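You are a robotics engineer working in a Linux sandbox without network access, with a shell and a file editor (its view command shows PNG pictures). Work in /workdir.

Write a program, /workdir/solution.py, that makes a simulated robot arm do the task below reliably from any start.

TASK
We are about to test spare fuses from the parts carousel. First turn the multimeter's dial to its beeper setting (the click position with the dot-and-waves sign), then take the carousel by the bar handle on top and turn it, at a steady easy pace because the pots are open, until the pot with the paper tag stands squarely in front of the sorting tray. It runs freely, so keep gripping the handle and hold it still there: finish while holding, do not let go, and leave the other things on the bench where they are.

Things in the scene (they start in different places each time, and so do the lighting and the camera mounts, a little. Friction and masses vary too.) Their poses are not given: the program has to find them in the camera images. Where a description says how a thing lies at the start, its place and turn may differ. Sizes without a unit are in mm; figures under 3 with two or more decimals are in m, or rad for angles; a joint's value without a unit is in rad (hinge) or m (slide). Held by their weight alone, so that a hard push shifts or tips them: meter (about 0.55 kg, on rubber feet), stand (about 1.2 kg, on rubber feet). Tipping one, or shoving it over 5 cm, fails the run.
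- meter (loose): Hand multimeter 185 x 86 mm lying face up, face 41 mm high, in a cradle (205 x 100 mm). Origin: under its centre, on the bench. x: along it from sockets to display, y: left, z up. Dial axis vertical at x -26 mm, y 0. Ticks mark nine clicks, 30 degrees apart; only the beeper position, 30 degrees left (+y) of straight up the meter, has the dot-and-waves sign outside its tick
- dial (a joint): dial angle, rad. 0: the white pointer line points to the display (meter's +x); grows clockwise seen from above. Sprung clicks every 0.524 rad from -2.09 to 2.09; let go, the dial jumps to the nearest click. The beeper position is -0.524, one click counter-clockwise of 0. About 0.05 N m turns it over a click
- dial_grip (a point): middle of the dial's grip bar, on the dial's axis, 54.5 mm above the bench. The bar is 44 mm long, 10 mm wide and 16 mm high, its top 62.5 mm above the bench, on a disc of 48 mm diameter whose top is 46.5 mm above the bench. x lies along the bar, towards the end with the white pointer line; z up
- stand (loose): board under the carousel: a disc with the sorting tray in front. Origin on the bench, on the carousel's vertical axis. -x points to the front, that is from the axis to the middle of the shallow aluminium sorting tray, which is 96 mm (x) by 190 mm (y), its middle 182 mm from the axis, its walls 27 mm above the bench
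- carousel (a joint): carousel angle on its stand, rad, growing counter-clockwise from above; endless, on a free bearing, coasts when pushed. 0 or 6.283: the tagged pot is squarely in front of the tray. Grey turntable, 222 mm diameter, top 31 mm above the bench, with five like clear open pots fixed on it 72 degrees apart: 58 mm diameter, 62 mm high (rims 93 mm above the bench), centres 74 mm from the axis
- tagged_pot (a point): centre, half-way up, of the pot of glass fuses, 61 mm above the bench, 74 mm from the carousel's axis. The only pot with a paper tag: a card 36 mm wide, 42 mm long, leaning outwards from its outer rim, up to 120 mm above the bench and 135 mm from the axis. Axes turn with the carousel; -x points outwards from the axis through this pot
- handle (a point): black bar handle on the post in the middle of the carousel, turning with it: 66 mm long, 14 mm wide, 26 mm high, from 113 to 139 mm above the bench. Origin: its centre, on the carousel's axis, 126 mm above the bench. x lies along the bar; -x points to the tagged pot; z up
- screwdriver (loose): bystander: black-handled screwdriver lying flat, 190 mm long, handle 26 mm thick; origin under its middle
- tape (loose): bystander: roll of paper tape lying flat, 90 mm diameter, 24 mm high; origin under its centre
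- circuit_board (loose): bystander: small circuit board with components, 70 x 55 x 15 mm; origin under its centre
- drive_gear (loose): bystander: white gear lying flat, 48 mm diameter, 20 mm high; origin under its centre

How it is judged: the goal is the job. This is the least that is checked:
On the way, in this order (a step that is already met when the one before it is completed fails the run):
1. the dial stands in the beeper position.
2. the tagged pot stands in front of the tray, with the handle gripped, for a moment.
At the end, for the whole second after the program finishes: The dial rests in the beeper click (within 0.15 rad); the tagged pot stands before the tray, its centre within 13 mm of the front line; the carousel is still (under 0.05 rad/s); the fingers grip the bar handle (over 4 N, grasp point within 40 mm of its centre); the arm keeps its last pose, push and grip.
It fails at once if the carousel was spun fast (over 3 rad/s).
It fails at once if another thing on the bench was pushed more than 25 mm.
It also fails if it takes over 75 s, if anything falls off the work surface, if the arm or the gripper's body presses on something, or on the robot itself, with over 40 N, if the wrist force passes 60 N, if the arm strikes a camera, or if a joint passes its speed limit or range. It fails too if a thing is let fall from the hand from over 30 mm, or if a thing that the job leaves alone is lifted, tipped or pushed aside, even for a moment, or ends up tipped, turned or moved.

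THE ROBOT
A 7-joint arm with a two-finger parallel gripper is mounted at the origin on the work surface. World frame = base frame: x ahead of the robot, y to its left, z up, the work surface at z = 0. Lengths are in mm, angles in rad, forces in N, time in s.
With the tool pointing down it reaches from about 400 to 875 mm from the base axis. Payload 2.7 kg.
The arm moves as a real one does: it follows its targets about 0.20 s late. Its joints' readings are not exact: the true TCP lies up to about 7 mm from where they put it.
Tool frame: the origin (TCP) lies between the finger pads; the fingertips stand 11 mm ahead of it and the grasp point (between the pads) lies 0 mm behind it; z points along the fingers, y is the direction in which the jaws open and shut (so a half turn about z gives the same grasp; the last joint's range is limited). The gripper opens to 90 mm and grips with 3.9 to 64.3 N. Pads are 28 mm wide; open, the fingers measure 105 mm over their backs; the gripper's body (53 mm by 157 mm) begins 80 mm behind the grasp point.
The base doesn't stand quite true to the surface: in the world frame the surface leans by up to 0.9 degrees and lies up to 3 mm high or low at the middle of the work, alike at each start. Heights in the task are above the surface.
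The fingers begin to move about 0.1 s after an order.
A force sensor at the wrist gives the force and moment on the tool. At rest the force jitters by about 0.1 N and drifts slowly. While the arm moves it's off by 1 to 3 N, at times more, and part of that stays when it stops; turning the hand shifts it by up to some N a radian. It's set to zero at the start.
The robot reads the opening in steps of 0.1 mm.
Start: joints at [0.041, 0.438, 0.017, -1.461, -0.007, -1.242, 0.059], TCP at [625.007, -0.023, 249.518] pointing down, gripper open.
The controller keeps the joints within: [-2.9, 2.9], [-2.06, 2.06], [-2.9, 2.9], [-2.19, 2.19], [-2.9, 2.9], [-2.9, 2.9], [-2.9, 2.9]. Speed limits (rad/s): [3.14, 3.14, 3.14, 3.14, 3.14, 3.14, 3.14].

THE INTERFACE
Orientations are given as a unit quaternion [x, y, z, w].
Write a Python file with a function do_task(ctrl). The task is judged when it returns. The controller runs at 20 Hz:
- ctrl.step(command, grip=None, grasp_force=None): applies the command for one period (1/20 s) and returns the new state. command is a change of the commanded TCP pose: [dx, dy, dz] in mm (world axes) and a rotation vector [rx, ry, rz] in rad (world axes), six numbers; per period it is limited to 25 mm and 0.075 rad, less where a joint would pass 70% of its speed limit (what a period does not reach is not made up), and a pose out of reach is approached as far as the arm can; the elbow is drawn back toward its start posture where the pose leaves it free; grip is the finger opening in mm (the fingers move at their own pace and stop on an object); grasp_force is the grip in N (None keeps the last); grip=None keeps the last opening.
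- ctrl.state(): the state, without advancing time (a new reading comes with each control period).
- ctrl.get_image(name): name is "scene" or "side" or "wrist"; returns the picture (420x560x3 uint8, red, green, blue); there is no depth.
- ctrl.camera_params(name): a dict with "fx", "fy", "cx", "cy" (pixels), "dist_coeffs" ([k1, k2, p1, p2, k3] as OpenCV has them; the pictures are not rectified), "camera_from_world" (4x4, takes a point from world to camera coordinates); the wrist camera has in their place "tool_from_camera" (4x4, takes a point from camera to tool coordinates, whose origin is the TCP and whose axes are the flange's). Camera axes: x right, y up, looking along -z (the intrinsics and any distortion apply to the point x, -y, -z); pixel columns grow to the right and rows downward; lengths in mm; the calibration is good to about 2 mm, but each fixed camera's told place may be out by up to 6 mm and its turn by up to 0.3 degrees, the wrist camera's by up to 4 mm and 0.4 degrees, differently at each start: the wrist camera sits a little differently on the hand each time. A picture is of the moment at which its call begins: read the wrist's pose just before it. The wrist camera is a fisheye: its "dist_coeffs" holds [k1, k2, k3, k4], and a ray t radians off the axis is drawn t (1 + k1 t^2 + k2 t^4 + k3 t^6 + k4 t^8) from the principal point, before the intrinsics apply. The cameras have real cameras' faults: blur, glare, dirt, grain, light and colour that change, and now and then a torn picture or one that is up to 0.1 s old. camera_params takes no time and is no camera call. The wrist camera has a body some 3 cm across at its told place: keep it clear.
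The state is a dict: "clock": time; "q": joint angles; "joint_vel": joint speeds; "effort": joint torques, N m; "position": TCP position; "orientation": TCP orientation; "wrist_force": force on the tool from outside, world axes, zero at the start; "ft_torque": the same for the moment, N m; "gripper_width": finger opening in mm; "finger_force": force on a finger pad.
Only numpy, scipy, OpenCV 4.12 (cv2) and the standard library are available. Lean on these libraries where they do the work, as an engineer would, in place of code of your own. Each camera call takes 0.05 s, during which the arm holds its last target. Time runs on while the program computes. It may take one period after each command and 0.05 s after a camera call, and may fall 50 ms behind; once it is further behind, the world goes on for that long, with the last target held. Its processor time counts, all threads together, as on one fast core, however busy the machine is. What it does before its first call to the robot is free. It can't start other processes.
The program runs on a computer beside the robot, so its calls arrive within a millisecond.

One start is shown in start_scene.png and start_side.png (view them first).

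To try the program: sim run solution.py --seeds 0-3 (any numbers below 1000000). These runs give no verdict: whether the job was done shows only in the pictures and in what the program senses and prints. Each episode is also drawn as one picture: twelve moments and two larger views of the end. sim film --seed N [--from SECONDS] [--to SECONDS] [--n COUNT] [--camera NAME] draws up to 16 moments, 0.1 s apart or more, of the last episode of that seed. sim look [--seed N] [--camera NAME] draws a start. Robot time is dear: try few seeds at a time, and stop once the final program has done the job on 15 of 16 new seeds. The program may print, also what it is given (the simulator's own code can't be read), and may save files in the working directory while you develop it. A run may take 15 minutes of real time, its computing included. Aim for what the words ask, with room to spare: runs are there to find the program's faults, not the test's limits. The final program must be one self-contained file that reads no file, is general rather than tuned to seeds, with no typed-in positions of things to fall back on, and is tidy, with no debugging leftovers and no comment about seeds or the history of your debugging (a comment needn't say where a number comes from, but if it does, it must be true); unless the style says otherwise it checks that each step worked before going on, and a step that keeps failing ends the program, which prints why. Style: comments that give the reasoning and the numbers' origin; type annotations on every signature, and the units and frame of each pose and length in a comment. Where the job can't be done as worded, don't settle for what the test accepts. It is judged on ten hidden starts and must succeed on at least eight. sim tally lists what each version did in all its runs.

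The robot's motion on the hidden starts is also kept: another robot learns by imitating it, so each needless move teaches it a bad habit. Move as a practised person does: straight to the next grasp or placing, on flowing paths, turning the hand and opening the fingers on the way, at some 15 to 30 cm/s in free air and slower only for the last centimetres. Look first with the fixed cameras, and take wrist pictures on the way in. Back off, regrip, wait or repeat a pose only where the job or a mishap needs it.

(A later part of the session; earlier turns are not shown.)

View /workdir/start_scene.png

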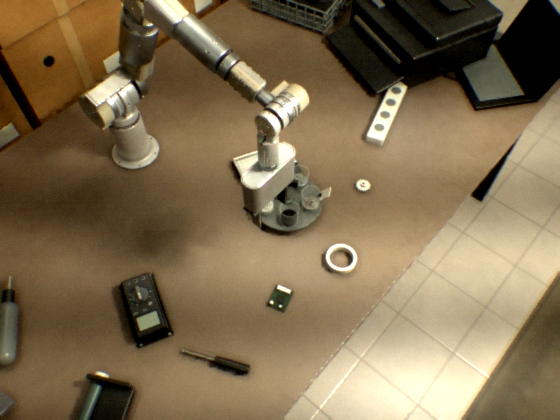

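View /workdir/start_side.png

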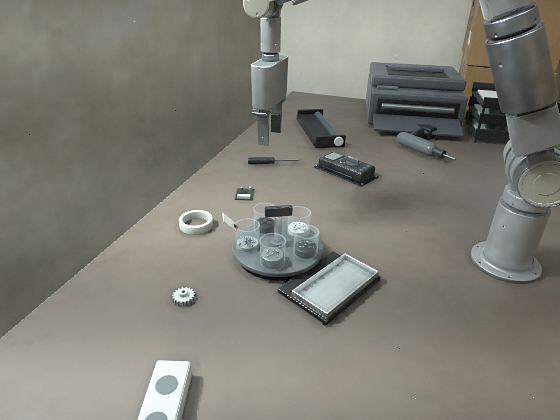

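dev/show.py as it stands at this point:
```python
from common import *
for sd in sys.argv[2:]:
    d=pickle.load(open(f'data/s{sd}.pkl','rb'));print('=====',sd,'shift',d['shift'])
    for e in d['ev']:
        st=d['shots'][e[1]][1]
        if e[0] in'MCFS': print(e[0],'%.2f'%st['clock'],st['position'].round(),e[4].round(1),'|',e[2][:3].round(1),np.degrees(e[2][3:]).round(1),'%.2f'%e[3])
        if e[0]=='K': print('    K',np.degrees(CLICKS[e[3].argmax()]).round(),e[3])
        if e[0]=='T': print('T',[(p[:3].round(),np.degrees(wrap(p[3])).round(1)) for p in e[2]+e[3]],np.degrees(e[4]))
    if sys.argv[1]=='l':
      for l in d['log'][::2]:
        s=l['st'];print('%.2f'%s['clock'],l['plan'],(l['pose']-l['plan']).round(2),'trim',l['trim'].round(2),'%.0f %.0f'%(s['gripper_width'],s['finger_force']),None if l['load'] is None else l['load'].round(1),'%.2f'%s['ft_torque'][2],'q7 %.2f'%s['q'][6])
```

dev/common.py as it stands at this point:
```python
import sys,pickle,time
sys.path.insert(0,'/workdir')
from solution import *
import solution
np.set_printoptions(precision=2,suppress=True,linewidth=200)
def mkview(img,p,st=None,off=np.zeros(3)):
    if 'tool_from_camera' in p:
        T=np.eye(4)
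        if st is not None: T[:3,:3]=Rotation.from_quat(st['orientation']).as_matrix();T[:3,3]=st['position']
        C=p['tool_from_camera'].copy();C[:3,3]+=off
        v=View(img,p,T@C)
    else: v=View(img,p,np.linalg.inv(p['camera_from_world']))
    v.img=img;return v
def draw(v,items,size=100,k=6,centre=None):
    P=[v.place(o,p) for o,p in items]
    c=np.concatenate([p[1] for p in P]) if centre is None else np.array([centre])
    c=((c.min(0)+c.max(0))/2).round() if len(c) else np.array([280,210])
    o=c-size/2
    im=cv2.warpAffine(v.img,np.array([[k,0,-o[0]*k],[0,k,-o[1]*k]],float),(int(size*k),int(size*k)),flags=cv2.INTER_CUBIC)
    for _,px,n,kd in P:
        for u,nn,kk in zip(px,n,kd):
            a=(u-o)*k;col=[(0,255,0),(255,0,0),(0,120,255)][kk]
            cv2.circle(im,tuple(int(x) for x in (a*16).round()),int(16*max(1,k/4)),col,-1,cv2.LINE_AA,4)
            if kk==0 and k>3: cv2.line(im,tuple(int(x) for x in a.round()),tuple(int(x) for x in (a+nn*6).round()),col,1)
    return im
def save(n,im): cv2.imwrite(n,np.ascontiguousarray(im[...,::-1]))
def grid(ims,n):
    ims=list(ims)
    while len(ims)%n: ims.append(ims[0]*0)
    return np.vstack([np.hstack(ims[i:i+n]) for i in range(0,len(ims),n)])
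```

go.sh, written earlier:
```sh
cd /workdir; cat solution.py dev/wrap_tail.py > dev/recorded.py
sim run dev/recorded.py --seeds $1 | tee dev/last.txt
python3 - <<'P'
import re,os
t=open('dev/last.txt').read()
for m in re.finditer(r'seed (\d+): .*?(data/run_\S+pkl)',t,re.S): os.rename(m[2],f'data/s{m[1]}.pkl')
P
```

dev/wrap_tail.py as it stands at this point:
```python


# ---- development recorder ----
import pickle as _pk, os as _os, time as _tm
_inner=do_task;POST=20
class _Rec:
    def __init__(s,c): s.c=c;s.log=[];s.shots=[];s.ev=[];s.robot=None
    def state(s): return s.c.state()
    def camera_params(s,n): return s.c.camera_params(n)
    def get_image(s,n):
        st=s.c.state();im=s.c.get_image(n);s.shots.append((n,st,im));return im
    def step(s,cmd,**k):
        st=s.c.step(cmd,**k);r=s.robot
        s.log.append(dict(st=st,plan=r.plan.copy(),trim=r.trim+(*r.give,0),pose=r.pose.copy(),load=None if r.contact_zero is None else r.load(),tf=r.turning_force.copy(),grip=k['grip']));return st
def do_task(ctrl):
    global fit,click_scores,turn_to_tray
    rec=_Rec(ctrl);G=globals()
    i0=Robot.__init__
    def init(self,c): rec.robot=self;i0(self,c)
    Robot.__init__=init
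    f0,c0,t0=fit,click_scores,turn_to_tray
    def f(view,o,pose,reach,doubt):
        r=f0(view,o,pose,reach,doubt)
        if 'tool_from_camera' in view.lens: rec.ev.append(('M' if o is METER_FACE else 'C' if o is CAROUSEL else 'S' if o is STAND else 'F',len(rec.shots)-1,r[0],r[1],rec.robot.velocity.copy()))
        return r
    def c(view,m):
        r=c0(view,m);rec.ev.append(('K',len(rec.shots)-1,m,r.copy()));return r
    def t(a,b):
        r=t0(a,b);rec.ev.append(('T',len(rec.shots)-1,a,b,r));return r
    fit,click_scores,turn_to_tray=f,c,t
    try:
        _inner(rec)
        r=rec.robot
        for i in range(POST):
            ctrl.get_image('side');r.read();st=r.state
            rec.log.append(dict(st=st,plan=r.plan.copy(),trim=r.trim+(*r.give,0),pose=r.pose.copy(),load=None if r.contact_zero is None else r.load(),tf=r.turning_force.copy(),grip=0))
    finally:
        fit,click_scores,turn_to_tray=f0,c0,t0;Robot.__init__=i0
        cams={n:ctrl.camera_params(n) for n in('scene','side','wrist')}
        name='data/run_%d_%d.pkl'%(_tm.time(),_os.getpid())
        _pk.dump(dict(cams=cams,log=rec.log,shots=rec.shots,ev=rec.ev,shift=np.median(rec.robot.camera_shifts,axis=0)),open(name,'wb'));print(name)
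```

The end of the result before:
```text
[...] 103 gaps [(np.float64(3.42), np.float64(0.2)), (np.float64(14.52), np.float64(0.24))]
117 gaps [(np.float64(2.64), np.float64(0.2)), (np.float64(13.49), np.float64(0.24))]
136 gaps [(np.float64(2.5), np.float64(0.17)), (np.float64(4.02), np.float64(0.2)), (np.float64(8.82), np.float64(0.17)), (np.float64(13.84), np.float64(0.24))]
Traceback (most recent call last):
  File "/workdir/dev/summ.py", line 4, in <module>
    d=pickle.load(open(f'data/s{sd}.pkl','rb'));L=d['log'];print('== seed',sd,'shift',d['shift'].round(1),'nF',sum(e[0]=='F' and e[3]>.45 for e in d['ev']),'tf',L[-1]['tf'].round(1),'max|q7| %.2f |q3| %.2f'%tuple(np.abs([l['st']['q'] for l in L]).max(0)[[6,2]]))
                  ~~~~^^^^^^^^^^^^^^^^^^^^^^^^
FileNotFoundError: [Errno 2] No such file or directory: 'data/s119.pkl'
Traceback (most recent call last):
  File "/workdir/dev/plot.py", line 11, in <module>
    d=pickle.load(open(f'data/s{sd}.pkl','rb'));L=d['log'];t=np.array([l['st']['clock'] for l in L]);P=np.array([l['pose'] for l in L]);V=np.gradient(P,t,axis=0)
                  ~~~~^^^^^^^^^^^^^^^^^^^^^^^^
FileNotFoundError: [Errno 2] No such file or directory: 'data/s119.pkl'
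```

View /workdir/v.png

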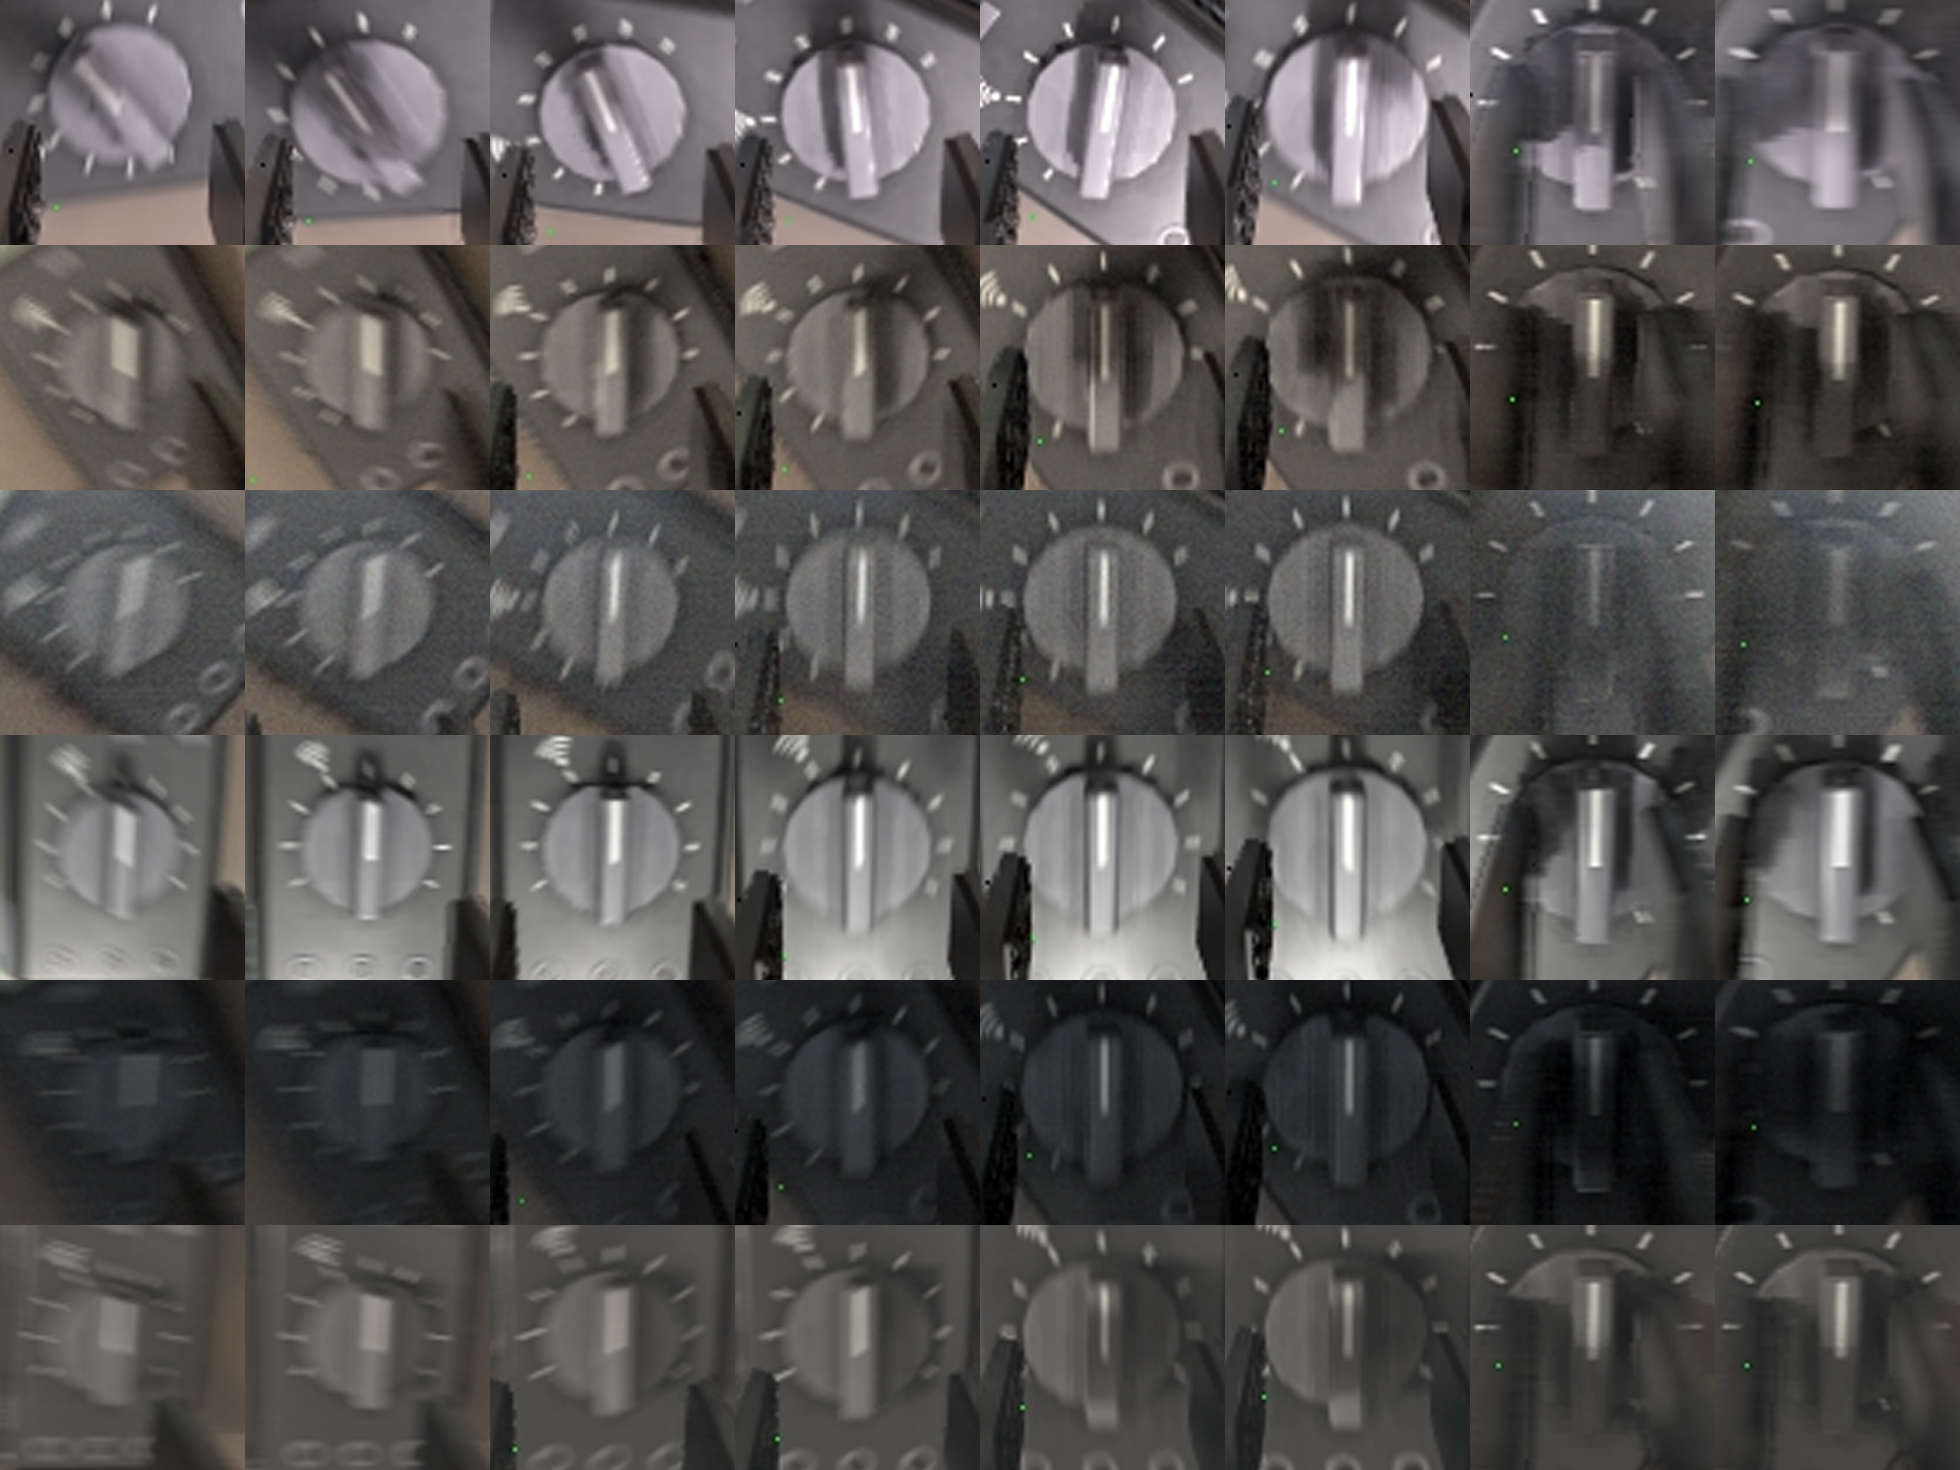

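```bash
cd /workdir; ls -la data | tail -4; rm -f data/run_*; sed -i "s/s.shots.append((n,st,im));return im/s.shots.append((n,st,im if len(s.shots)<55 else im[:1,:1]));return im/; s/POST=20/POST=0/" dev/wrap_tail.py; bash dev/go.sh 119 | grep -v -e data/ -e drawn;  python3 dev/show.py n 119 | cut -c1-150 | head -50; cat > dev/v7.py <<'E'
from common import *
d=pickle.load(open(f'data/s119.pkl','rb'));ims=[]
e=[e for e in d['ev'] if e[0]=='K'][0];n,st,img=d['shots'][e[1]];v=mkview(img,d['cams'][n]);ims.append(draw(v,[(METER,e[2])],100,6))
for e in [e for e in d['ev'] if e[0]=='M'][0:20:4]:
    n,st,img=d['shots'][e[1]];v=mkview(img,d['cams'][n],st,d['shift']);ims.append(draw(v,[(METER_FACE,e[2])],200,3))
save('v.png',grid(ims,3))
E
python3 dev/v7.py
```

View /workdir/v.png

```text
-rw-r--r-- 1 agent agent  4235641 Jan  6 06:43 start0.pkl
-rw-r--r-- 1 agent agent  4235641 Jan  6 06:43 start1.pkl
-rw-r--r-- 1 agent agent 21372706 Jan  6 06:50 survey.pkl
-rw-r--r-- 1 agent agent  9433662 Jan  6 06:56 touch.pkl
seed 119: ran (23.67 s, 0.28 s of it while the program computed)
  peaks (forces smoothed over 0.04 s; joint_speed as a share of its limit): {'wrist_N': 21.11, 'joint_speed': 0.32}
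  printed:
    Trying again: the wrist camera cannot make out the meter.
    Done: the dial is at the beeper and the tagged pot 0.3 degrees off square, held by the handle.
1 run
===== 119 shift [ 4.94 -1.34  1.07]
    K -120.0 [ 0.76  0.42  0.53  0.65 -0.45 -0.21  0.33  0.61  0.58]
F 0.42 [625.   0. 249.] [ 0.2 -0.  -0.2 -0. ] | [-4.9  1.4 -0.8] [ 0. -0. -0.] 0.60
F 0.62 [625.   4. 248.] [ 7.2 71.5 -1.5  0.5] | [-5.2  1.5 -0.8] [-0.  0. -0.] 0.61
F 0.82 [623.  39. 248.] [-11.5 206.2  -0.2   0.9] | [-4.9  1.3 -1.1] [ 0. -0. -0.] 0.63
F 1.02 [621.  91. 248.] [-12.5 250.   -0.7   1. ] | [-4.9  1.3 -1.4] [ 0. -0. -0.] 0.72
F 1.22 [615. 144. 249.] [-34.1 249.2  17.2   0.8] | [-5.   1.3 -1.1] [ 0. -0. -0.] 0.75
M 2.52 [591. 493. 177.] [ -29.1  205.3 -153.4    0. ] | [595.5 557.9  65.4] [103.7   0.    0. ] 0.20
M 2.62 [589. 512. 161.] [ -21.2  173.7 -159.     0. ] | [595.2 569.2  58.2] [104.  -0.   0.] 0.22
M 2.72 [588. 525. 147.] [  -6.   130.  -148.6    0. ] | [599.1 555.3  68.7] [104.7   0.    0. ] 0.18
M 2.82 [587. 536. 132.] [ -11.1   96.2 -153.4    0. ] | [595.8 554.5  65.5] [102.5   0.    0. ] 0.14
M 2.92 [586. 542. 118.] [ -12.6   57.8 -133.5    0. ] | [598.5 554.6  66.2] [103.9   0.    0. ] 0.16
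M 3.02 [587. 545. 108.] [ 16.4  15.6 -83.7  -0. ] | [598.1 556.3  67. ] [103.5   0.    0. ] 0.17
M 3.12 [589. 545. 103.] [ 18.1   3.1 -43.6  -0. ] | [602.8 554.1  68. ] [105.8   0.    0. ] 0.21
M 3.22 [590. 545. 100.] [ 10.6   0.4 -20.1  -0. ] | [602.9 555.1  67.7] [106.   0.   0.] 0.23
M 3.32 [591. 545.  99.] [  6.5  -1.4 -11.2  -0. ] | [603.  554.9  67.6] [106.   0.   0.] 0.21
M 3.42 [590. 544.  97.] [ -5.1  -8.3 -18.1   0. ] | [602.4 553.7  67.2] [105.3   0.    0. ] 0.22
M 3.52 [589. 544.  96.] [-14.4   0.6 -15.6  -0. ] | [602.4 554.3  66.7] [105.7   0.    0. ] 0.22
M 3.62 [588. 544.  95.] [-9.4  0.4 -8.9  0. ] | [603.5 554.5  66.5] [106.5   0.    0. ] 0.20
M 3.72 [587. 544.  94.] [-4.7  0.6 -3.7  0. ] | [603.5 554.8  66.6] [106.5   0.    0. ] 0.20
M 3.82 [587. 544.  94.] [-2.4  0.1 -2.2 -0. ] | [602.8 555.6  66.6] [106.2   0.    0. ] 0.23
M 3.92 [587. 544.  94.] [-1.9 -1.  -2.1 -0. ] | [603.2 554.8  66.2] [106.4   0.    0. ] 0.20
M 4.02 [587. 544.  93.] [-2.2 -1.3 -1.9  0. ] | [603.2 554.7  66.1] [106.5   0.    0. ] 0.20
M 4.12 [586. 544.  93.] [-1.9 -1.4 -2.3  0. ] | [603.4 554.4  66.1] [106.5   0.    0. ] 0.21
M 4.22 [586. 544.  93.] [-1.3 -1.6 -2.4  0. ] | [603.3 553.8  66.3] [106.3   0.    0. ] 0.22
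M 4.32 [586. 544.  93.] [-1.4 -1.9 -2.6  0. ] | [601.8 553.7  65.6] [105.4   0.    0. ] 0.23
M 4.42 [586. 544.  93.] [-1.  -1.8 -2.5  0. ] | [601.8 553.7  65.6] [105.5   0.    0. ] 0.22
M 4.52 [586. 544.  93.] [ 2.9  2.   1.6 -0. ] | [603.2 554.3  66. ] [106.3   0.    0. ] 0.20
M 4.62 [587. 544.  94.] [11.7  8.  11.4 -0. ] | [603.5 554.3  67. ] [106.4   0.    0. ] 0.22
M 4.72 [588. 545.  94.] [ 6.6  4.6  8.6 -0. ] | [603.6 554.7  67.3] [106.4   0.    0. ] 0.21
M 4.82 [588. 545.  95.] [ 0.7 -1.   3.9 -0. ] | [603.5 554.2  66.8] [106.3   0.    0. ] 0.22
M 4.92 [588. 545.  95.] [-0.2 -0.9  1.3 -0. ] | [603.6 554.7  67. ] [106.4   0.    0. ] 0.20
M 5.02 [588. 545.  95.] [-0.5 -0.2  0.6  0. ] | [603.6 554.4  67. ] [106.4   0.    0. ] 0.20
M 5.12 [588. 545.  95.] [-0.1 -0.3  0.4 -0. ] | [603.6 554.5  66.9] [106.5   0.    0. ] 0.20
M 5.22 [588. 545.  95.] [-0.3 -0.1  0.1  0. ] | [603.2 555.8  66.8] [106.5   0.    0. ] 0.24
M 5.32 [588. 545.  95.] [ 0.  -0.2  0.3 -0. ] | [603.5 555.6  66.9] [106.6   0.    0. ] 0.23
M 5.42 [588. 545.  95.] [-0.1 -0.1  0.2 -0. ] | [603.4 555.   66.7] [106.4   0.    0. ] 0.19
M 5.52 [588. 545.  95.] [-0.2  0.1 -0.3  0. ] | [603.4 554.8  66.8] [106.4   0.    0. ] 0.20
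M 5.62 [588. 545.  95.] [-0.1  0.4  0.1  0. ] | [603.5 555.   66.8] [106.5   0.    0. ] 0.19
M 5.72 [588. 545.  95.] [ 0.3 -0.1  0.  -0. ] | [603.  555.6  66.8] [106.3   0.    0. ] 0.23
M 5.82 [588. 545.  95.] [-0.  -0.2 -0.2  0. ] | [603.2 555.2  66.8] [106.4   0.    0. ] 0.20
M 5.92 [588. 545.  95.] [-0.  -0.  -0.2 -0. ] | [603.8 555.6  67.1] [106.7   0.    0. ] 0.22
M 6.02 [588. 545.  95.] [-0.2  0.1 -0.1 -0. ] | [603.6 554.9  66.9] [106.5   0.    0. ] 0.20
M 6.12 [588. 545.  95.] [-0.3  0.3 -0.   0. ] | [603.3 555.4  66.9] [106.4   0.    0. ] 0.22
M 6.22 [588. 545.  95.] [-0.   0.2 -0.2  0. ] | [602.7 555.7  66.6] [106.2   0.    0. ] 0.23
M 6.32 [588. 545.  95.] [ 0.1 -0.2  0.  -0. ] | [603.  555.5  66.8] [106.3   0.    0. ] 0.23
M 6.42 [588. 545.  95.] [-0.2 -0.1 -0.1 -0. ] | [603.5 555.5  67. ] [106.6   0.    0. ] 0.22
M 6.52 [588. 545.  95.] [-0.2 -0.1 -0.2 -0. ] | [603.  555.8  66.8] [106.4   0.    0. ] 0.23
M 6.62 [588. 545.  95.] [-0.1 -0.1 -0.3  0. ] | [602.7 555.8  66.6] [106.2   0.    0. ] 0.23
M 6.72 [588. 545.  95.] [ 0.   0.1  0.2 -0. ] | [602.7 555.5  66.6] [106.1   0.    0. ] 0.23
```

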